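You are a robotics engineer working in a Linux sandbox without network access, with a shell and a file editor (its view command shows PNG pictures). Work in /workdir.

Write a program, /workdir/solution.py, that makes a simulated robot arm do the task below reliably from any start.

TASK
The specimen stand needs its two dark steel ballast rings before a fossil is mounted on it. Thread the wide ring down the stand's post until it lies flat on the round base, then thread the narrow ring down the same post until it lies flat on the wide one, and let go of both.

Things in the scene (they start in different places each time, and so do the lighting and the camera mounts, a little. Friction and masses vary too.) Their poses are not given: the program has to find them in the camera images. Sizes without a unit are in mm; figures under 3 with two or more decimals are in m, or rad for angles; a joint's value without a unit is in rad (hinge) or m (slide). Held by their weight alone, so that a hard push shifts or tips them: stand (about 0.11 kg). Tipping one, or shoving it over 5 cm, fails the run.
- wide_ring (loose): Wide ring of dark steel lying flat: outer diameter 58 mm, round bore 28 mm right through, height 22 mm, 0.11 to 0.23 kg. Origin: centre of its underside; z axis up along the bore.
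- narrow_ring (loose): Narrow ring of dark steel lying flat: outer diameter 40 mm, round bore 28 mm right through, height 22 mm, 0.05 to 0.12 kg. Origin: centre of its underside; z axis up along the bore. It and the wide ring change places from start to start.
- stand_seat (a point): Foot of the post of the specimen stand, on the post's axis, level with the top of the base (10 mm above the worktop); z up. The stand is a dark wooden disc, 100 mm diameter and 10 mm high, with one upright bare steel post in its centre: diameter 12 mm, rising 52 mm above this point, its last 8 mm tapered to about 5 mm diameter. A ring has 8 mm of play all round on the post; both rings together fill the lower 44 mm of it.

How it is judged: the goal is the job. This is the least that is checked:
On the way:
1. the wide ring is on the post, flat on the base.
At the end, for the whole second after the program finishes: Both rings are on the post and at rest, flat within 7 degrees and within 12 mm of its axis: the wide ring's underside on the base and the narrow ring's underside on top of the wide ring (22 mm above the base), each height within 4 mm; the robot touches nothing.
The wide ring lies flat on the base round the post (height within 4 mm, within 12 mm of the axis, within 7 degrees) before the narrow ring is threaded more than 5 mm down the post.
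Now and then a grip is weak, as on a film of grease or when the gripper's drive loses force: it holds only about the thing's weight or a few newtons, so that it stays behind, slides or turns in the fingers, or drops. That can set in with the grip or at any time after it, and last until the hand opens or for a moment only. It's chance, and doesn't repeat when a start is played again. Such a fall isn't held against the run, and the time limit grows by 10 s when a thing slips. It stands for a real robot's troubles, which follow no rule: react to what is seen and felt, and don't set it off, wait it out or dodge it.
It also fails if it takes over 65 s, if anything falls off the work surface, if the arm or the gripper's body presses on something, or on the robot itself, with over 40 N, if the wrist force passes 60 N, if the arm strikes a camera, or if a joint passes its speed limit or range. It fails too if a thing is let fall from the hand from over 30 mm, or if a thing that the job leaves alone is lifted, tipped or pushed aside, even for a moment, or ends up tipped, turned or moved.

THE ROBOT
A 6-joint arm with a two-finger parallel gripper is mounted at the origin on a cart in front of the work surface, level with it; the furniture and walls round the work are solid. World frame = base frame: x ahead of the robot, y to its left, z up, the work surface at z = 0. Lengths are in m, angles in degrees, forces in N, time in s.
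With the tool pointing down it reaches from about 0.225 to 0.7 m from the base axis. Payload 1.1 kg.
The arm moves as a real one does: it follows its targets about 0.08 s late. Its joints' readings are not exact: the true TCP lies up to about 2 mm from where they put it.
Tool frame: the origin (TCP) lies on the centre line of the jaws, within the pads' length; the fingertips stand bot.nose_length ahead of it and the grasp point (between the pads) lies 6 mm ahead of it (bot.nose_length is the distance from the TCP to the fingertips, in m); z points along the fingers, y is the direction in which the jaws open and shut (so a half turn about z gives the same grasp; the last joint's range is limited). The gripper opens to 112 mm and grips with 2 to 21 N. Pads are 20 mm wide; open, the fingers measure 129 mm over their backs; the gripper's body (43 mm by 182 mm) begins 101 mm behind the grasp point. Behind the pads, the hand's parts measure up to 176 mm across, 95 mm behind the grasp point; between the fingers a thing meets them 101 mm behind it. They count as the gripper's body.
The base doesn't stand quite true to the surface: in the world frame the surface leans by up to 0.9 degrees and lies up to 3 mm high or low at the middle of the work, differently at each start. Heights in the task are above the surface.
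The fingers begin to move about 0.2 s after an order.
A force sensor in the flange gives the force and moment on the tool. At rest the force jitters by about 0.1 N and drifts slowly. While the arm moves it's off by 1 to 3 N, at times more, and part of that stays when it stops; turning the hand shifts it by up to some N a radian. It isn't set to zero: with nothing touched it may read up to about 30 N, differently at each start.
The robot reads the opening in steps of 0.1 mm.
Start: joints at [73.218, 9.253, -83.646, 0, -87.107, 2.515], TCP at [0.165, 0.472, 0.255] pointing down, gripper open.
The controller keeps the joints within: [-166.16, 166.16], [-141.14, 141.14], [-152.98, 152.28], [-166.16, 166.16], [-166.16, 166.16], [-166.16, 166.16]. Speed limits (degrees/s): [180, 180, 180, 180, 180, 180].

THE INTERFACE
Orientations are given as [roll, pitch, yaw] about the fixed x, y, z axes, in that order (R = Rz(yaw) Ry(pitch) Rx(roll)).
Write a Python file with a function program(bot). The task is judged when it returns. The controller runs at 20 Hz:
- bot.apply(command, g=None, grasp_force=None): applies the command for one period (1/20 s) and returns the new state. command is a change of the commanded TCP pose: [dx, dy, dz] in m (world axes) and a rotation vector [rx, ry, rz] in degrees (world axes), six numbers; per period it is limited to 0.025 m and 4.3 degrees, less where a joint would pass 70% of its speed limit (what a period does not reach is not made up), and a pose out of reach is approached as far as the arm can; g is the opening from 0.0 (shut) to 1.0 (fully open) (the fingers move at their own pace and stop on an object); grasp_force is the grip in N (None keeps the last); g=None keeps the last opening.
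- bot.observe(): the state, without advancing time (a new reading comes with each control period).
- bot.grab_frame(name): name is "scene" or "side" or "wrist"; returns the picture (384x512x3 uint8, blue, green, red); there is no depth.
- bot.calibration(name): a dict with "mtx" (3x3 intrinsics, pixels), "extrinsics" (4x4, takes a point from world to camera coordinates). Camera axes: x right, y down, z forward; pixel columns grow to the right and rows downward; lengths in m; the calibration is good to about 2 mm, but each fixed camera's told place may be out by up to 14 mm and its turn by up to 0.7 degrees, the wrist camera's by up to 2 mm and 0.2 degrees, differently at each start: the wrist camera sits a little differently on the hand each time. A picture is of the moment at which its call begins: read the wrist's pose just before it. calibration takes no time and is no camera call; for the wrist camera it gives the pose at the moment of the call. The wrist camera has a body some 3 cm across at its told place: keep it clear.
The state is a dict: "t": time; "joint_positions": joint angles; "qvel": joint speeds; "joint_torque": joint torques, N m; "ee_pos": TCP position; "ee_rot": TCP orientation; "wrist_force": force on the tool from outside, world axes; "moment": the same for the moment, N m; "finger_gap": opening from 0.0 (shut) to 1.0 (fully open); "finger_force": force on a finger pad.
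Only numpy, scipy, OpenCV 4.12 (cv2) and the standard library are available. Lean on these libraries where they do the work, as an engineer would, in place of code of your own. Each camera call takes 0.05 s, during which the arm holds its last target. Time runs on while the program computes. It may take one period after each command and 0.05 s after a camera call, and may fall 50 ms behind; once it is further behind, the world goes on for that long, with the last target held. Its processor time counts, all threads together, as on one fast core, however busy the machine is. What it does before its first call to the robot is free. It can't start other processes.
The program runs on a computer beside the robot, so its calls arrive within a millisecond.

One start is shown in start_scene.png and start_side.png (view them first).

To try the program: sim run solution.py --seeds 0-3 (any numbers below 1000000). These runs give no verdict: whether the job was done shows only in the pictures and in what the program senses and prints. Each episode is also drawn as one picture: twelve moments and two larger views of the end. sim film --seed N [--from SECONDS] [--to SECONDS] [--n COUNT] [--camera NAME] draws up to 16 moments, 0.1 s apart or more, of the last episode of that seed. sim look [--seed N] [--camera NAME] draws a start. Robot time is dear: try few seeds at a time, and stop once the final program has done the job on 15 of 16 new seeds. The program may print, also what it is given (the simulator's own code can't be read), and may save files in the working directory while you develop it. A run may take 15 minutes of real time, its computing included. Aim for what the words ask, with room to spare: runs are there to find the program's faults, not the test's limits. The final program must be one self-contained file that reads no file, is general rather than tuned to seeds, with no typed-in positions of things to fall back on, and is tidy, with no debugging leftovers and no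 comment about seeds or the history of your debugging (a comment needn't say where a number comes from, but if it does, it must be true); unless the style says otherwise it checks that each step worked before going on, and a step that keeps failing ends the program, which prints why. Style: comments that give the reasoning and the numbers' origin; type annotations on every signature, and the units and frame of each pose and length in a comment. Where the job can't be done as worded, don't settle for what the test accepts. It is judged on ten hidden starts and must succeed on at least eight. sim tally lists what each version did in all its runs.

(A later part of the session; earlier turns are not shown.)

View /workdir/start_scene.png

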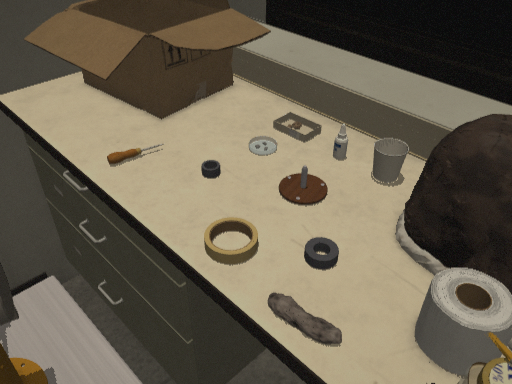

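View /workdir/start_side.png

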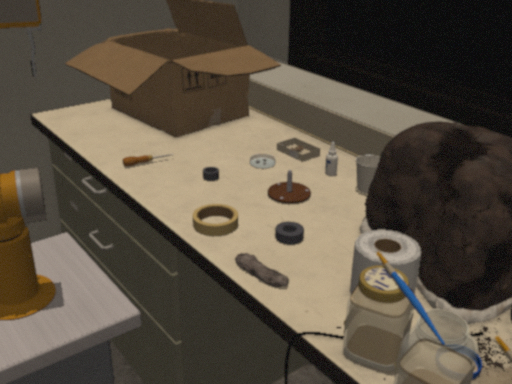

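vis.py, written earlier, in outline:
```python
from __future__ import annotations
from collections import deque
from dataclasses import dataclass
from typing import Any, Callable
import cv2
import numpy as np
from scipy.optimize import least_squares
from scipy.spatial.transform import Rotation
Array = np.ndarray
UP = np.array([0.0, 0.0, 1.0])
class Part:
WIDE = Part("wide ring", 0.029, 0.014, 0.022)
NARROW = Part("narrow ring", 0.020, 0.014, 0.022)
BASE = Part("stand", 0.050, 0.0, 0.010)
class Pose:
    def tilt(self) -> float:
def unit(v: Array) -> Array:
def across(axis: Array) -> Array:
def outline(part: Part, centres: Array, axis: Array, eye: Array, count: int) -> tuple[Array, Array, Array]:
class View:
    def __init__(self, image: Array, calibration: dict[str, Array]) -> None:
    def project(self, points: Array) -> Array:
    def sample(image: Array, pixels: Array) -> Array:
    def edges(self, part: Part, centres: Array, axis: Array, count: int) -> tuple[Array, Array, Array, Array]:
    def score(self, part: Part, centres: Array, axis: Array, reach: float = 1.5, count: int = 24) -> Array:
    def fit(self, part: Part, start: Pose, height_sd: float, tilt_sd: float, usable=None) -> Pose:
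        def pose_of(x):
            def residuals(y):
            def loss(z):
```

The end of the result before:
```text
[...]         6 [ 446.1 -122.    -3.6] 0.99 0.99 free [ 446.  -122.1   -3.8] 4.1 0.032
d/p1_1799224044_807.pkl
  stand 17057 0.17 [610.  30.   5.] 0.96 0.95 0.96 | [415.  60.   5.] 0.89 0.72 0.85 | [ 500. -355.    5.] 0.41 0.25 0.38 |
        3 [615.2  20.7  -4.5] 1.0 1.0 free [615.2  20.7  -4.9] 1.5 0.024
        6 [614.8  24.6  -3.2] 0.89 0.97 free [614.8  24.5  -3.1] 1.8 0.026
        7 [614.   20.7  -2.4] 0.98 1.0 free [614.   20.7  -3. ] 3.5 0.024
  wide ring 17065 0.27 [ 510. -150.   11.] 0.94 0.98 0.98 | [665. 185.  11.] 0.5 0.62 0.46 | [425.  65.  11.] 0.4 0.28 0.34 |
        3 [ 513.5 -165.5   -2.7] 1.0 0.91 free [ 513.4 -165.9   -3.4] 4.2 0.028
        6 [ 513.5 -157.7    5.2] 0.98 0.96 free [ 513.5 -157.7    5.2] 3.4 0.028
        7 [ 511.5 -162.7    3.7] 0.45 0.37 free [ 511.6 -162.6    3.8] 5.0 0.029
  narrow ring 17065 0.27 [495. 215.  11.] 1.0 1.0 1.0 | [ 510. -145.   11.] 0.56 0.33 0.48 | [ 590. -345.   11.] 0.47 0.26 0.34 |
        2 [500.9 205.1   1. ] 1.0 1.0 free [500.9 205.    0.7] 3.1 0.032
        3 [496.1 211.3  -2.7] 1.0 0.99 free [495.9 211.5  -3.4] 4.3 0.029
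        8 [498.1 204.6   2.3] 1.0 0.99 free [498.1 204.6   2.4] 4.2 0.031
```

```bash
cd /workdir; cat > a3.py <<'E'
from vis import *
import pickle,glob,time
np.set_printoptions(precision=1,suppress=True,linewidth=200)
f=sorted(glob.glob('d/p1*'))[5]
D=pickle.load(open(f,'rb'))
im=D[6][1]
print(im[60,60:82].T); print(im[169,275:350].T)
cv2.imwrite('m.png',np.hstack([cv2.resize(im[0:130,55:185],None,fx=6,fy=6,interpolation=0),cv2.resize(im[105:235,250:380],None,fx=6,fy=6,interpolation=0)]))
for f in sorted(glob.glob('d/p1*')):
    D=pickle.load(open(f,'rb')); print(D[6][2]['mtx'].ravel(), D[0][2]['mtx'].ravel())
    for j in (2,6,8):
        s=D[j][3];T=np.eye(4);T[:3,:3]=Rotation.from_euler('xyz',s['ee_rot'],degrees=True).as_matrix();T[:3,3]=s['ee_pos']
        M=np.linalg.inv(D[j][2]['extrinsics']@T);print(M[:3,3]*1000,(10*Rotation.from_matrix(M[:3,:3]).as_euler('xyz',degrees=True)))
E
python3 a3.py
```

View /workdir/m.png

```text
[[148 148 148 148 149 148 147 141 111  65  36  36  34  35  33  34  36  33  34  32  33  35]
 [156 156 155 155 156 155 154 149 119  76  52  53  53  53  54  54  54  53  53  52  53  54]
 [151 151 150 150 151 150 149 145 123  97  88  90  89  89  90  91  91  89  89  87  88  88]]
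[[126 125 124 125 126 125 115  88  56  53  62  65  65  67  66  65  67  67  65  66  66  65  65  75 100 119 126 126 126 127 126 126 126 127 126 127 126 126 127 126 127 126 127 126 126 126 126 121  98
   63  40  39  37  48  58  62  62  64  63  65  66  63  64  63  64  61  62  73 100 121 125 126 125 125 125]
 [150 150 149 150 150 149 135 104  65  58  66  68  69  69  70  69  70  70  69  69  69  68  69  83 118 142 150 151 151 152 152 152 152 153 152 152 152 152 152 151 151 151 151 150 150 150 150 144 117
   73  45  43  42  49  60  65  66  66  66  68  69  67  66  66  67  64  64  82 118 144 150 151 149 151 149]
 [150 150 149 150 149 147 134 102  65  56  64  67  67  67  69  68  69  70  67  68  67  67  67  82 117 141 149 149 149 150 149 149 150 150 149 149 149 149 150 149 149 150 150 148 150 148 149 143 116
   72  44  42  41  50  59  65  64  65  65  66  67  66  66  65  66  63  64  81 117 143 149 150 149 150 149]]
[267.1   0.  262.    0.  267.1 195.9   0.    0.    1. ] [455.7   0.  255.5   0.  455.7 188.3   0.    0.    1. ]
[  66.3  -23.2 -154.6] [-132.6    0.   900.3]
[  66.3  -23.2 -154.6] [-132.6    0.   900.3]
[  66.3  -23.2 -154.6] [-132.6    0.   900.3]
[267.1   0.  262.    0.  267.1 195.9   0.    0.    1. ] [455.7   0.  255.5   0.  455.7 188.3   0.    0.    1. ]
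[  66.3  -23.2 -154.6] [-132.6    0.   900.3]
[  66.3  -23.2 -154.6] [-132.6    0.   900.3]
[  66.3  -23.2 -154.6] [-132.6    0.   900.3]
[267.1   0.  262.    0.  267.1 195.9   0.    0.    1. ] [455.7   0.  255.5   0.  455.7 188.3   0.    0.    1. ]
[  66.3  -23.2 -154.6] [-132.6    0.   900.3]
[  66.3  -23.2 -154.6] [-132.6    0.   900.3]
[  66.3  -23.2 -154.6] [-132.6    0.   900.3]
[267.1   0.  262.    0.  267.1 195.9   0.    0.    1. ] [455.7   0.  255.5   0.  455.7 188.3   0.    0.    1. ]
[  66.3  -23.2 -154.6] [-132.6    0.   900.3]
[  66.3  -23.2 -154.6] [-132.6    0.   900.3]
[  66.3  -23.2 -154.6] [-132.6    0.   900.3]
[267.1   0.  262.    0.  267.1 195.9   0.    0.    1. ] [455.7   0.  255.5   0.  455.7 188.3   0.    0.    1. ]
[  66.3  -23.2 -154.6] [-132.6    0.   900.3]
[  66.3  -23.2 -154.6] [-132.6    0.   900.3]
[  66.3  -23.2 -154.6] [-132.6    0.   900.3]
[267.1   0.  262.    0.  267.1 195.9   0.    0.    1. ] [455.7   0.  255.5   0.  455.7 188.3   0.    0.    1. ]
[  66.3  -23.2 -154.6] [-132.6    0.   900.3]
[  66.3  -23.2 -154.6] [-132.6    0.   900.3]
[  66.3  -23.2 -154.6] [-132.6    0.   900.3]
```

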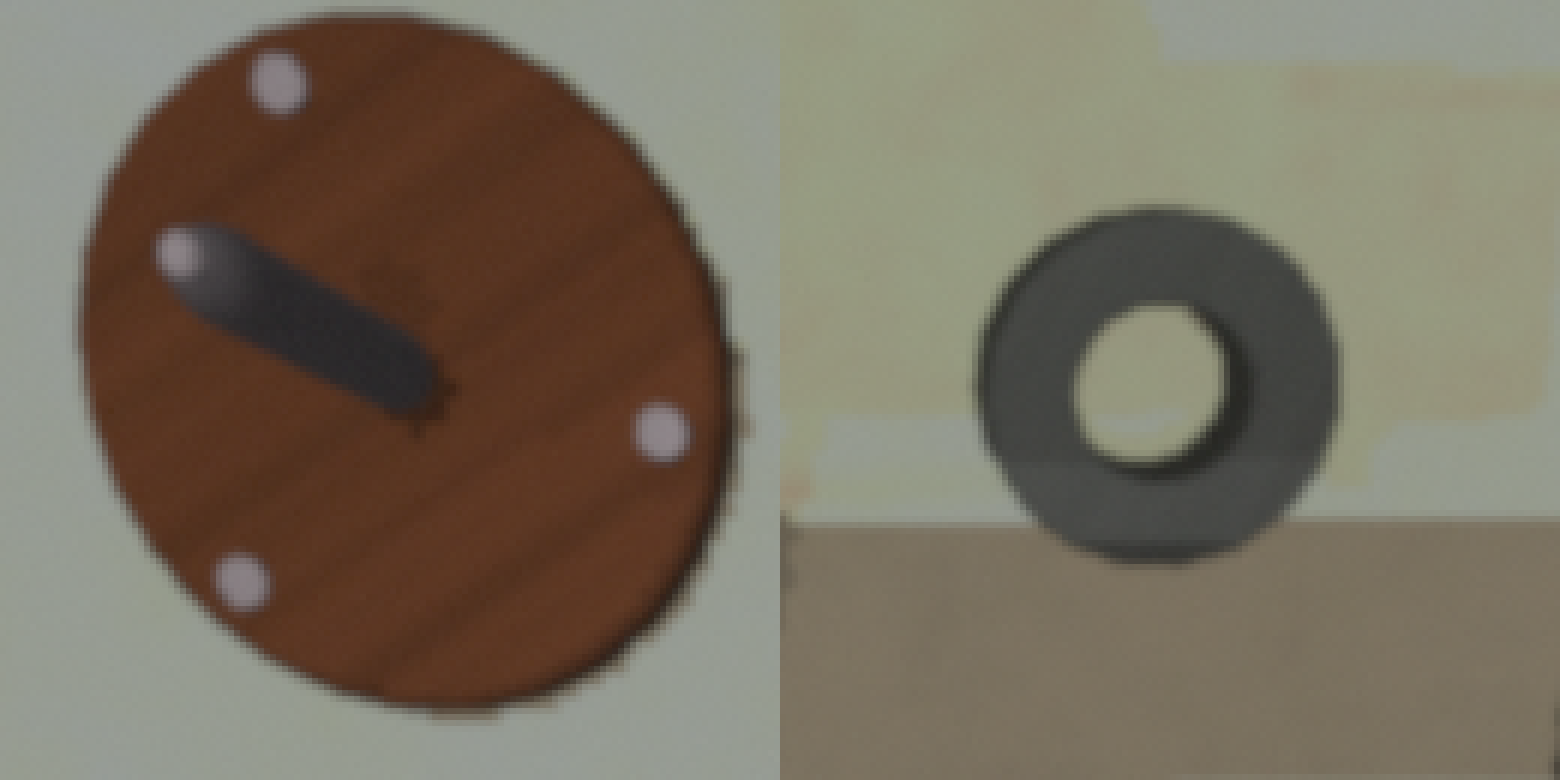

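```bash
cd /workdir; cat > a4.py <<'E'
from vis import *
import pickle,glob,time
np.set_printoptions(precision=4,suppress=True,linewidth=200)
obs=[];objs=[]
for fi,f in enumerate(sorted(glob.glob('d/p1*'))):
    D=pickle.load(open(f,'rb')); v=View(D[0][1],D[0][2])
    for part in (BASE,WIDE,NARROW):
        G=grid(np.array([0,0,part.height/2]),.7,.005); r=np.hypot(*G[:,:2].T); G=G[(r>.225)&(r<.72)&(G[:,0]>0.3)]
        c=G[v.score(part,G,UP,2.0).argmax()]; objs.append(c)
        for j in (2,3,6,7,8):
            w=View(D[j][1],D[j][2]); px=w.project(c)
            if not(30<px[0]<480 and 30<px[1]<310): continue
            G=grid(c,.045,.003); s=w.score(part,G,UP,2.5); p=w.fit(part,Pose(G[s.argmax()],UP),.01,1)
            if p.match<.8: continue
            tone=w.wood if part is BASE else w.steel
            P,px,n,seen=(a[0] for a in w.edges(part,p.centre[None],UP,60)); P,px,n=P[seen],px[seen],n[seen]
            o=np.arange(-3,3.01,.1); pr=w.sample(tone,px[:,None]+o[:,None]*n[:,None]); k=(pr[:,20:]-pr[:,:-20]).argmax(1)
            obs.append((len(objs)-1,w,P-p.centre,px+o[10:-10][k,None]*n,n,part))
print(len(obs))
def res(x,free):
    g=x[:7]*free; C=x[7:].reshape(-1,3); out=[]
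    for i,w,A,t,n,part in obs:
        q=(C[i]+A*(1+g[3 if part is BASE else 4])-w.eye)@w.turn.T; q=q[:,:2]/q[:,2:]
        r2=(q**2).sum(1,keepdims=True)
        px=q*(1+g[1]*r2+g[5]*r2**2)*w.mtx[0,0]*(1+g[0])+w.mtx[:2,2]
        out.append(((px-t)*n).sum(1)+g[2])
    return np.r_[np.concatenate(out),x[:7]*1e-2,(C-objs).ravel()*1]
for free in ([0]*7,[1,0,0,0,0,0,0],[0,1,0,0,0,0,0],[0,0,1,0,0,0,0],[0,1,1,0,0,0,0],[1,1,1,0,0,0,0],[0,0,1,1,1,0,0],[0,1,1,1,1,0,0]):
    r=least_squares(res,np.r_[np.zeros(7),np.ravel(objs)],args=(np.array(free),),loss='soft_l1',f_scale=.3,x_scale='jac',max_nfev=30)
    print(free,r.x[:7],round(r.cost,1),np.median(abs(r.fun)).round(3),'\n   ',(r.x[7:].reshape(-1,3)[:,2]*1000).round(1))
E
OMP_NUM_THREADS=1 python3 a4.py
```

```text
52
[0, 0, 0, 0, 0, 0, 0] [0. 0. 0. 0. 0. 0. 0.] 726.5 0.612 
    [ 0.1  7.2  8.9 -2.6  2.4  5.8  1.8  7.9 14.  -2.1  3.8 10.1 -1.8  8.2 -4.7 -0.3  9.4  9.9]
[1, 0, 0, 0, 0, 0, 0] [ 0.027  0.     0.     0.     0.    -0.     0.   ] 693.8 0.593 
    [ -7.1  -3.2  -0.  -10.3  -8.2  -3.   -5.2  -1.5   6.7  -9.6  -6.1   2.4  -9.3  -0.4 -12.3  -7.   -0.3   2.2]
[0, 1, 0, 0, 0, 0, 0] [ 0.      0.0025  0.      0.      0.     -0.     -0.    ] 725.8 0.608 
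    [-0.5  6.5  8.8 -2.8  1.7  5.7  1.5  7.6 13.6 -2.3  3.4  9.8 -2.4  8.1 -4.7 -0.7  8.9  9.6]
[0, 0, 1, 0, 0, 0, 0] [ 0.     0.    -0.675 -0.     0.    -0.     0.   ] 469.9 0.407 
    [ 0.9  9.2  9.3 -0.7  4.7  6.5  3.2  9.8 14.6 -0.2  6.1 10.5 -0.4  9.6  1.5  1.4 10.9 10.1]
[0, 1, 1, 0, 0, 0, 0] [ 0.     -0.001  -0.6767  0.     -0.     -0.     -0.    ] 469.7 0.406 
    [ 1.2  9.5  9.4 -0.6  5.   6.6  3.4 10.  14.8 -0.1  6.2 10.6 -0.2  9.7  1.6  1.6 11.1 10.2]
[1, 1, 1, 0, 0, 0, 0] [ 0.016  -0.0004 -0.6437  0.      0.     -0.      0.    ] 452.6 0.387 
    [-3.4  3.   4.1 -5.3 -1.7  1.3 -1.   4.1 10.3 -4.7  0.   5.9 -4.9  4.4 -3.3 -2.8  5.   5.5]
[0, 0, 1, 1, 1, 0, 0] [ 0.      0.     -0.4839 -0.01   -0.0143  0.     -0.    ] 435.7 0.393 
    [ 1.3 10.   9.6  0.   5.4  6.8  3.9 10.4 14.7  0.6  6.8 10.6  0.2 10.   4.   2.1 11.6 10.2]
[0, 1, 1, 1, 1, 0, 0] [ 0.     -0.0027 -0.4823 -0.0102 -0.0148 -0.     -0.    ] 434.3 0.396 
    [ 1.8 10.8  9.7  0.2  6.2  6.9  4.2 10.7 15.2  0.8  7.2 11.   0.8 10.1  4.2  2.5 12.1 10.5]
```

```bash
cd /workdir; sed -n '1,/^print(len(obs))/p' a4.py > a5.py; cat >> a5.py <<'E'
# per observation: free image shift, fixed nominal height; outer and bore offsets in px
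for i,w,A,t,n,part in obs:
    c0=np.array(objs[i]); 
    rad=np.hypot(*A[:,:2].T); bore=rad<.0145
    def res(x):
        c=c0+[x[0],x[1],0]
        return ((w.project(c+A)-t)*n).sum(1)-np.where(bore,x[3],x[2])
    r=least_squares(res,[0,0,0,0],loss='soft_l1',f_scale=.3,x_scale='jac')
    c=c0+[*r.x[:2],0]
    print(i//3,part.name,w.project(c).round(),'d',((c-w.eye)@w.turn[2]).round(3),(c[:2]*1000).round(1),'outer,bore',r.x[2:].round(2),np.median(abs(r.fun)).round(2))
E
python3 a5.py
```

```text
52
0 stand [442. 116.] d 0.356 [578.1  77.9] outer,bore [1.27 0.  ] 0.27
0 stand [260. 126.] d 0.358 [578.1  75.2] outer,bore [1.01 0.  ] 0.13
0 stand [ 74. 105.] d 0.257 [576.6  73.4] outer,bore [2.43 0.  ] 0.37
0 stand [214. 201.] d 0.278 [579.   73.7] outer,bore [1.48 0.  ] 0.19
0 stand [450. 131.] d 0.263 [579.4  78.1] outer,bore [1.61 0.  ] 0.29
0 wide ring [454. 191.] d 0.373 [ 489.1 -195.1] outer,bore [0.55 0.21] 0.33
0 wide ring [349. 194.] d 0.271 [ 487.9 -196. ] outer,bore [0.9  0.37] 0.26
0 narrow ring [163. 207.] d 0.377 [468.2 212.1] outer,bore [0.84 0.54] 0.2
0 narrow ring [311. 238.] d 0.282 [470.2 212.4] outer,bore [0.88 0.51] 0.18
1 stand [324. 149.] d 0.368 [546.1 -10.6] outer,bore [1.35 0.  ] 0.14
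1 stand [172. 136.] d 0.267 [544.8 -13.5] outer,bore [1.92 0.  ] 0.2
1 stand [297. 228.] d 0.288 [547.3 -11.9] outer,bore [2.01 0.  ] 0.27
1 wide ring [450. 180.] d 0.372 [ 505.  -187.2] outer,bore [1.19 0.34] 0.22
1 wide ring [347. 178.] d 0.271 [ 503.8 -189.4] outer,bore [1.6  0.35] 0.24
1 narrow ring [312. 173.] d 0.369 [448.7 213.3] outer,bore [0.92 0.09] 0.13
1 narrow ring [167. 218.] d 0.383 [448.5 210.5] outer,bore [0.86 0.19] 0.19
1 narrow ring [309. 254.] d 0.288 [450.7 212.2] outer,bore [1.11 0.1 ] 0.19
2 stand [323. 117.] d 0.358 [588.6  -7.6] outer,bore [1. 0.] 0.15
2 stand [162.  92.] d 0.257 [587.4  -8.4] outer,bore [0.91 0.  ] 0.25
2 stand [293. 191.] d 0.279 [588.8  -8.5] outer,bore [1.1 0. ] 0.17
2 wide ring [404. 192.] d 0.376 [ 487.5 -125.8] outer,bore [0.94 0.66] 0.18
2 wide ring [283. 196.] d 0.275 [ 486.3 -126.1] outer,bore [0.93 0.44] 0.23
2 narrow ring [300. 112.] d 0.351 [519.2 259.2] outer,bore [ 0.28 -0.11] 0.29
2 narrow ring [128. 171.] d 0.368 [517.1 259.8] outer,bore [-0.04 -0.83] 0.36
2 narrow ring [ 42. 259.] d 0.289 [515.4 262.5] outer,bore [0.49 1.06] 0.28
2 narrow ring [266. 194.] d 0.273 [518.1 259.3] outer,bore [0.41 0.38] 0.24
3 stand [321. 140.] d 0.365 [558.3  -4.6] outer,bore [1.29 0.  ] 0.15
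3 stand [164. 124.] d 0.264 [557.3  -6.9] outer,bore [1.89 0.  ] 0.31
3 stand [291. 217.] d 0.285 [559.6  -5.2] outer,bore [1.76 0.  ] 0.17
3 wide ring [418. 207.] d 0.381 [ 466.6 -146.2] outer,bore [1.27 0.56] 0.17
3 wide ring [304. 214.] d 0.279 [ 466.1 -147.9] outer,bore [1.53 0.29] 0.21
3 narrow ring [308. 132.] d 0.357 [497.8 240.2] outer,bore [ 0.37 -0.03] 0.25
3 narrow ring [144. 185.] d 0.373 [496.5 240.3] outer,bore [0.82 0.58] 0.24
3 narrow ring [ 66. 273.] d 0.293 [496.8 239.8] outer,bore [1.13 0.89] 0.2
3 narrow ring [285. 212.] d 0.278 [497.7 240.7] outer,bore [0.98 0.35] 0.21
4 stand [461. 104.] d 0.357 [604.3  59.6] outer,bore [1.87 0.  ] 0.4
4 stand [276. 107.] d 0.357 [603.7  56.3] outer,bore [1.3 0. ] 0.12
4 stand [97. 77.] d 0.256 [602.7  53.8] outer,bore [2.46 0.  ] 0.35
4 stand [233. 176.] d 0.277 [605.2  54.8] outer,bore [1.69 0.  ] 0.16
4 wide ring [315. 177.] d 0.372 [446.5 207.3] outer,bore [0.69 0.15] 0.18
4 wide ring [172. 221.] d 0.386 [445.4 205.8] outer,bore [0.76 0.64] 0.23
4 wide ring [315. 257.] d 0.291 [446.5 206.2] outer,bore [1.1  0.62] 0.22
4 narrow ring [277. 229.] d 0.284 [ 451.3 -121.2] outer,bore [1.32 0.19] 0.21
5 stand [300.  98.] d 0.35 [613.9  22.1] outer,bore [1. 0.] 0.13
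5 stand [124.  64.] d 0.249 [612.4  20.4] outer,bore [1.99 0.  ] 0.41
5 stand [265. 166.] d 0.27 [614.7  20.7] outer,bore [1.36 0.  ] 0.19
5 wide ring [429. 172.] d 0.367 [ 515.4 -156.9] outer,bore [0.83 0.67] 0.2
5 wide ring [311. 169.] d 0.265 [ 514.2 -156.6] outer,bore [0.8  0.34] 0.21
5 narrow ring [329. 139.] d 0.356 [500.2 207.5] outer,bore [0.64 0.15] 0.19
5 narrow ring [165. 186.] d 0.37 [498.6 206.3] outer,bore [0.72 0.36] 0.2
5 narrow ring [ 95. 274.] d 0.29 [498.7 205.6] outer,bore [1.   0.71] 0.16
5 narrow ring [317. 210.] d 0.275 [500.6 206.5] outer,bore [0.92 0.46] 0.2
```

```bash
cd /workdir; cat > harness.py <<'E'

# ---- development harness: logs frames and states
_program = program
def program(bot):
    import pickle, time
    class Log:
        nose_length = bot.nose_length
        frames, states = [], []
        def observe(self): return bot.observe()
        def calibration(self, n): return bot.calibration(n)
        def grab_frame(self, n):
            c, s = bot.calibration(n), bot.observe(); im = bot.grab_frame(n)
            self.frames.append((n, im, c, s)); return im
        def apply(self, c, g=None, grasp_force=None):
            if 'fault' in globals(): c, g, grasp_force = fault(bot, c, g, grasp_force)
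            s = bot.apply(c, g=g, grasp_force=grasp_force); self.states.append(s); return s
    log = Log()
    try:
        _program(log)
    finally:
        name = f'd/r_{time.time():.0f}_{int(log.frames[0][1].sum())%10000}.pkl'
        pickle.dump((log.frames, log.states), open(name, 'wb')); print(name)
E
cat > t1.py <<'E'

def hand(yaw, pitch=0):
    return Rotation.from_euler("xyz", [180, pitch, yaw], degrees=True)

class Arm:
    def __init__(self, bot):
        self.bot = bot
        self.state = bot.observe()
        self.aim, self.aim_rot = self.pos, self.rot
        self.past = deque([(self.aim, self.aim_rot)] * 2, 2)
    @property
    def pos(self): return np.array(self.state["ee_pos"])
    @property
    def rot(self): return Rotation.from_euler("xyz", self.state["ee_rot"], degrees=True)
    def step(self, pos, rot, gain=0.12, **grip):
        was, was_rot = self.past[0]
        shift = pos - self.aim + gain * (was - self.pos)
        turn = (rot * self.aim_rot.inv()).as_rotvec() + gain * (was_rot * self.rot.inv()).as_rotvec()
        self.state = self.bot.apply(np.r_[shift, np.degrees(turn)], **grip)
        self.aim, self.aim_rot = pos, rot
        self.past.append((pos, rot))
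    def hold(self, n, **k):
        for _ in range(n): self.step(self.aim, self.aim_rot, **k)
    def move(self, pos, rot, speed=.3):
        p0, r0 = self.aim, self.aim_rot
        turn = (rot * r0.inv()).as_rotvec()
        d = np.linalg.norm(pos - p0)
        T = max(1.5 * d / speed, np.sqrt(6 * d / 1.2), 1.5 * np.degrees(np.linalg.norm(turn)) / 70, .1)
        for u in np.linspace(0, 1, int(np.ceil(T * 20)) + 1)[1:]:
            u = u * u * (3 - 2 * u)
            self.step(p0 + u * (pos - p0), Rotation.from_rotvec(u * turn) * r0)
    def touch(self, z, speed=.02):
        self.hold(3)
        f0 = self.state['wrist_force'].copy(); L=[]
        while self.aim[2] > z:
            self.step(self.aim - UP * speed / 20, self.aim_rot)
            f = self.state['wrist_force'] - f0; L.append((round(self.pos[2]*1000,1), round(f[2],1)))
            if f[2] > 4: break
        zc=self.pos[2]
        self.step(np.r_[self.aim[:2],zc], self.aim_rot, gain=0)
        for i in range(3):
            L.append((round(self.pos[2]*1000,1), round((self.state['wrist_force'] - f0)[2],1))); self.hold(1,gain=0)
        print('touch', ' '.join(f'{a}:{b}' for a,b in L[-14:]))
        return zc
    def look(self, n='wrist'):
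        c = self.bot.calibration(n); return View(self.bot.grab_frame(n), c)

def program(bot):
    np.set_printoptions(precision=1,suppress=True)
    arm = Arm(bot); v = arm.look('scene'); C = {}
    for part in (BASE,WIDE,NARROW):
        G=grid(np.array([0,0,part.height/2]),.7,.005); r=np.hypot(*G[:,:2].T); G=G[(r>.225)&(r<.72)&(G[:,0]>0.3)]
        C[part]=G[v.score(part,G,UP,2.0).argmax()]
    R = hand(0)
    def find(part):
        arm.hold(5); w = arm.look(); G=grid(C[part],.045,.003); p=w.fit(part,Pose(G[w.score(part,G,UP,2.5).argmax()],UP),.001,1)
        print(part.name, p.centre*1000, p.match, (arm.pos-arm.aim)*1000); C[part]=p.centre
    arm.move(np.array([.35,.3,.24]), hand(35))
    arm.move(C[BASE]+[-.066,-.02,.11], R); find(BASE)
    for part,z in ((WIDE,.01),(NARROW,.032)):
        arm.move(C[part]+[0,0,.1], R); arm.hold(1,g=(2*part.radius+.034)/.112); find(part)
        arm.move(C[part]+[0,0,.018], R); find(part)
        zt=arm.touch(0.005)
        arm.move(np.r_[C[part][:2],zt+.004], R); arm.hold(2); arm.look()
        L=[]
        for i in range(20):
            arm.hold(1,g=0.,grasp_force=21.); L.append(f"{arm.state['finger_gap']*112:.1f}/{arm.state['finger_force']:.1f}")
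        print(*L); arm.look(); f0=arm.state['wrist_force']
        arm.move(arm.aim+UP*.02,R); arm.hold(4); arm.look(); print('w',arm.state['wrist_force']-f0)
        arm.move(arm.aim+UP*.055,R); arm.look()
        arm.move(np.r_[C[BASE][:2],arm.aim[2]],R); arm.hold(5); arm.look(); arm.look('scene'); print((arm.pos-arm.aim)*1000,arm.state['finger_gap']*112,arm.state['finger_force'])
        arm.move(np.r_[C[BASE][:2],zt+.004+z+.01],R,.08); arm.touch(zt+z-.006); arm.look()
        arm.hold(12,g=(2*part.radius+.03)/.112); arm.look()
        arm.move(np.r_[C[BASE][:2],.11],R); arm.hold(3); arm.look(); arm.look('scene')
E
cat vis.py t1.py harness.py > dev.py; sim run dev.py --seeds 0-3
```

```text
seed 0: ran (27.22 s, 0.82 s of it while the program computed)
  peaks (forces smoothed over 0.04 s; joint_speed as a share of its limit): {'wrist_N': 8.43, 'joint_speed': 0.2}
  printed:
    stand [588.1  -8.6   0.2] 1.0 [ 2.4 -0.9 -0.8]
    wide ring [ 485.2 -126.6    6.7] 0.8773584905660378 [-0.8 -1.6 -0.2]
    wide ring [ 484.5 -127.2    5.9] 0.8173076923076923 [-0.4 -1.  -3.4]
    touch 21.3:-0.1 21.4:-0.1 21.3:-0.0 21.4:0.2 21.3:0.2 21.2:-0.4 20.6:0.2 19.7:0.6 18.7:0.1 18.2:4.0 18.2:5.5 18.2:4.3 18.2:3.9
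    92.0/0.0 92.0/0.0 92.0/0.0 92.0/0.0 89.1/0.0 83.7/0.0 77.4/0.0 70.9/0.0 64.2/0.0 58.0/21.9 57.9/21.0 57.9/21.0 57.9/21.0 57.9/21.0 57.9/21.0 57.9/21.0 57.9/21.0 57.9/21.0 57.9/21.0 57.9/21.0
    w [-0.1  0.1 -0.2]
    [ 1.3  2.2 -0.4] 57.88673835125447 20.994640025539866
    touch 40.6:0.2 40.3:0.6 39.4:0.1 38.4:-0.0 37.3:0.4 36.2:-0.1 35.1:0.2 34.1:0.4 33.3:1.4 33.2:3.9 33.2:5.5 33.2:6.0 33.2:6.0 33.2:5.6
    narrow ring [517.3 258.4   7.7] 0.9714285714285714 [ 0.6  1.9 -0.4]
    narrow ring [517.2 258.3   8.5] 0.8942307692307693 [ 0.4  0.1 -3.3]
    touch 22.2:-0.0 22.3:-0.2 22.2:-0.0 22.3:0.5 22.3:0.5 21.9:0.4 21.2:3.9 21.2:3.7 21.2:7.4 21.2:7.8 21.2:4.8 21.3:3.7
    74.0/0.0 74.0/0.0 74.0/0.0 74.0/0.0 71.1/0.0 65.6/0.0 59.4/0.0 52.8/0.0 46.2/0.0 40.1/21.4 40.0/21.0 40.0/21.0 40.0/21.0 40.0/21.0 40.0/21.0 40.0/21.0 40.0/21.0 40.0/21.0 40.0/21.0 40.0/21.0
    w [-0.2 -0.3 -1. ]
    [ 1.3 -0.9 -0.7] 40.00387096774193 20.995875354856253
    touch 64.4:0.1 63.4:0.1 62.3:-0.1 61.2:0.4 60.1:-0.5 59.0:-0.6 58.0:-0.6 57.0:-1.3 56.0:-0.4 55.7:2.3 55.7:4.3 55.7:4.1 55.7:4.2 55.7:3.9
    d/r_1799224342_6897.pkl
seed 1: ran (27.37 s, 0.87 s of it while the program computed)
  peaks (forces smoothed over 0.04 s; joint_speed as a share of its limit): {'wrist_N': 7.38, 'joint_speed': 0.2}
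  printed:
    stand [578.3  74.9  -2. ] 1.0 [ 1.9 -1.9 -0.7]
    wide ring [ 486.4 -196.8    6.7] 0.7924528301886793 [ 1.  -2.7 -0.3]
    wide ring [ 485.8 -197.5    5.6] 0.7307692307692307 [-0.4  0.2 -3.4]
    touch 21.8:0.1 21.9:0.2 21.8:-0.2 21.9:0.4 21.8:0.4 21.9:-0.2 21.3:0.0 20.4:0.1 19.1:0.5 17.5:0.4 17.1:5.9 17.1:8.0 17.1:6.0 17.1:6.0
    92.0/0.0 92.0/0.0 92.0/0.0 92.0/0.0 89.1/0.0 83.7/0.0 77.4/0.0 70.9/0.0 64.2/0.0 58.6/21.1 58.5/21.0 58.5/21.0 58.5/21.0 58.5/21.0 58.5/21.0 58.5/21.0 58.5/21.0 58.5/21.0 58.5/21.0 58.5/21.0
    w [ 0.5 -0.2 -0.2]
    [ 0.7  1.2 -0.8] 58.50695340501791 20.999677477688294
    touch 37.3:0.1 36.2:0.0 35.1:-0.1 34.0:-0.3 32.9:-0.5 31.9:-0.3 30.9:-0.3 30.0:-0.6 29.6:1.5 29.5:3.9 29.5:5.6 29.5:6.6 29.5:5.8 29.5:5.9
    narrow ring [468.6 212.4   6.9] 0.7523809523809524 [-1.6  1.3 -0. ]
    narrow ring [467.7 211.6   5.1] 0.8952380952380953 [-0.6  0.5 -3.3]
    touch 21.5:-0.0 21.5:0.2 21.5:-0.3 21.5:0.1 21.5:-0.5 21.5:-0.1 21.2:0.3 20.4:-0.5 19.4:-0.2 18.2:-0.0 17.1:4.2 17.1:4.9 17.1:3.9 17.1:3.9
    74.0/0.0 74.0/0.0 74.0/0.0 74.0/0.0 71.1/0.0 65.6/0.0 59.4/0.0 52.8/0.0 46.2/0.0 39.5/3.9 39.2/21.0 39.2/21.0 39.2/21.0 39.2/21.0 39.2/21.0 39.2/21.0 39.2/21.0 39.2/21.0 39.2/21.0 39.2/21.0
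    w [-0.1 -0.4  0.5]
    [ 0.3 -1.8 -0.7] 39.17691756272401 20.999472001567483
    touch 60.1:-0.1 59.1:0.1 58.0:-0.4 56.9:-0.4 55.8:-0.0 54.8:-0.4 53.8:-0.6 52.8:0.2 52.3:1.8 52.3:3.7 52.3:5.4 52.2:5.7 52.2:5.1 52.2:5.2
    d/r_1799224342_6628.pkl
seed 2: ran (26.57 s, 0.37 s of it while the program computed)
  peaks (forces smoothed over 0.04 s; joint_speed as a share of its limit): {'wrist_N': 5.95, 'joint_speed': 0.21}
  printed:
    stand [558.   -5.6  -2.6] 0.9333333333333333 [ 2.2 -1.1 -1.2]
    wide ring [ 464.  -148.7    5.2] 0.6792452830188679 [-1.1 -1.6 -0.3]
    wide ring [ 462.7 -149.1    1.3] 0.7788461538461539 [-0.  -1.1 -3.2]
    touch 21.1:0.1 21.1:-0.0 21.1:-0.2 21.1:-0.3 21.1:-0.4 20.9:0.1 20.1:-0.1 19.1:-0.1 17.6:-0.3 15.8:-0.3 14.3:8.4 14.3:5.0 14.3:5.1 14.3:5.1
    92.0/0.0 92.0/0.0 92.0/0.0 92.0/0.0 89.1/0.0 83.7/0.0 77.4/0.0 70.9/0.0 64.2/0.0 57.5/1.9 57.1/20.9 57.1/20.9 57.1/20.9 57.1/20.9 57.1/20.9 57.1/20.9 57.1/20.9 57.1/20.9 57.1/20.9 57.1/20.9
    w [ 0.3 -0.5 -0.4]
    [ 1.3  2.5 -0.6] 57.059784946236555 20.86374906517449
    touch 36.8:-0.3 36.7:-0.3 36.3:-0.8 35.4:-0.8 34.4:-0.1 33.3:-0.3 32.2:-0.3 31.1:-0.3 30.6:2.0 30.6:4.3 30.5:4.7 30.5:4.6 30.6:4.5
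    narrow ring [496.5 240.1   6.1] 0.8301886792452831 [ 0.1  1.8 -0.4]
    narrow ring [495.4 240.2   4.6] 0.8461538461538461 [-0.6 -0.8 -3.5]
    touch 21.1:0.1 21.2:0.1 21.1:-0.4 21.2:0.3 21.1:0.1 21.2:-0.2 20.9:-0.6 20.0:0.2 18.7:0.2 18.1:6.7 18.1:6.4 18.1:5.6 18.2:4.9
    74.0/0.0 74.0/0.0 74.0/0.0 74.0/0.0 71.1/0.0 65.6/0.0 59.4/0.0 52.8/0.0 46.2/0.0 39.5/0.0 39.0/21.0 39.0/21.0 39.0/21.0 39.0/21.0 39.0/21.0 39.0/21.0 39.0/21.0 39.0/21.0 39.0/21.0 39.0/21.0
    w [ 0.6 -0.6  0.2]
    [ 1.3 -1.4 -0.7] 38.97017921146953 20.971505644802164
    touch 60.3:-0.5 59.2:-0.4 58.1:-0.6 57.0:-0.6 56.0:-0.6 54.9:-0.6 53.9:-0.0 52.9:-0.4 52.0:-0.5 51.6:2.8 51.6:4.3 51.6:4.2 51.6:3.9 51.6:3.9
    d/r_1799224346_2864.pkl
seed 3: ran (27.79 s, 1.24 s of it while the program computed)
  peaks (forces smoothed over 0.04 s; joint_speed as a share of its limit): {'wrist_N': 7.97, 'joint_speed': 0.23}
  printed:
    stand [545.3 -12.   -3.8] 0.9833333333333333 [ 2.1 -2.  -1.2]
    wide ring [ 502.1 -191.4    4.3] 0.7047619047619048 [ 1.3 -3.  -0.5]
    wide ring [ 501.  -192.2    1.4] 0.8173076923076923 [-0.5 -0.6 -3.5]
    touch 19.3:0.1 19.2:0.1 19.3:0.1 19.2:-0.3 19.3:-0.0 19.1:0.4 18.2:0.4 16.7:0.1 15.0:-0.0 13.3:-0.1 13.0:4.6 12.9:6.4 12.9:6.3 12.9:6.6
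    92.0/0.0 92.0/0.0 92.0/0.0 92.0/0.0 89.1/0.0 83.7/0.0 77.4/0.0 70.9/0.0 64.2/0.0 57.6/14.2 57.5/21.0 57.5/21.0 57.5/21.0 57.5/21.0 57.5/21.0 57.5/21.0 57.5/21.0 57.5/21.0 57.5/21.0 57.5/21.0
    w [ 0.6 -0.2 -0. ]
    [ 0.6  2.8 -0.9] 57.47326164874552 20.99707936699923
    touch 35.6:-0.1 35.5:0.2 35.0:0.2 34.2:-0.1 33.1:0.3 32.0:-0.2 30.9:0.3 29.9:0.2 28.8:-0.2 28.2:1.3 28.2:4.3 28.2:5.1 28.2:5.0 28.2:5.1
    narrow ring [447.7 211.9   5.7] 0.7830188679245284 [-1.1  1.4 -0.2]
    narrow ring [446.4 211.    1.9] 0.9423076923076923 [-0.6  1.  -3.4]
    touch 20.7:0.3 20.7:0.3 20.7:-0.1 20.7:0.2 20.4:0.2 19.5:0.5 18.0:-0.0 16.3:-0.2 14.6:-0.1 13.8:2.4 13.7:7.5 13.7:8.6 13.7:7.7 13.7:7.2
    74.0/0.0 74.0/0.0 74.0/0.0 74.0/0.0 71.1/0.0 65.6/0.0 59.4/0.0 52.8/0.0 46.2/0.7 39.9/21.8 39.9/21.0 39.9/21.0 39.9/21.0 39.1/18.7 39.1/10.8 39.1/10.3 39.1/10.3 39.1/10.3 39.1/10.3 39.1/10.3
    w [ 1.   0.4 -0.4]
    [ 1.7 -2.4 -0.8] 39.07354838709677 10.261413470047955
    touch 55.7:-0.2 54.7:-0.3 53.6:-0.8 52.5:-0.5 51.5:-0.2 50.5:0.4 50.3:1.8 49.7:2.2 48.7:1.7 47.5:1.9 46.2:4.1 46.2:3.6 46.2:3.8 46.2:3.8
    d/r_1799224349_5394.pkl
seed 0 drawn, picture: /workdir/pics/film_11_0.png
seed 1 drawn, picture: /workdir/pics/film_11_1.png
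seed 2 drawn, picture: /workdir/pics/film_11_2.png
seed 3 drawn, picture: /workdir/pics/film_11_3.png
4 run
```

```bash
cd /workdir; python3 -c "
import cv2,numpy as np,pickle,glob
F=sorted(glob.glob('d/r_*'))
rows=[]
for f in F:
    D,S=pickle.load(open(f,'rb'));W=[d[1][130:340,210:420] for d in D if d[0]=='wrist'][1:]
    rows+= [np.hstack(W[1:10]),np.hstack(W[11:20])]
cv2.imwrite('m.png',np.vstack(rows))
"
```

View /workdir/m.png

View /workdir/pics/film_11_3.png

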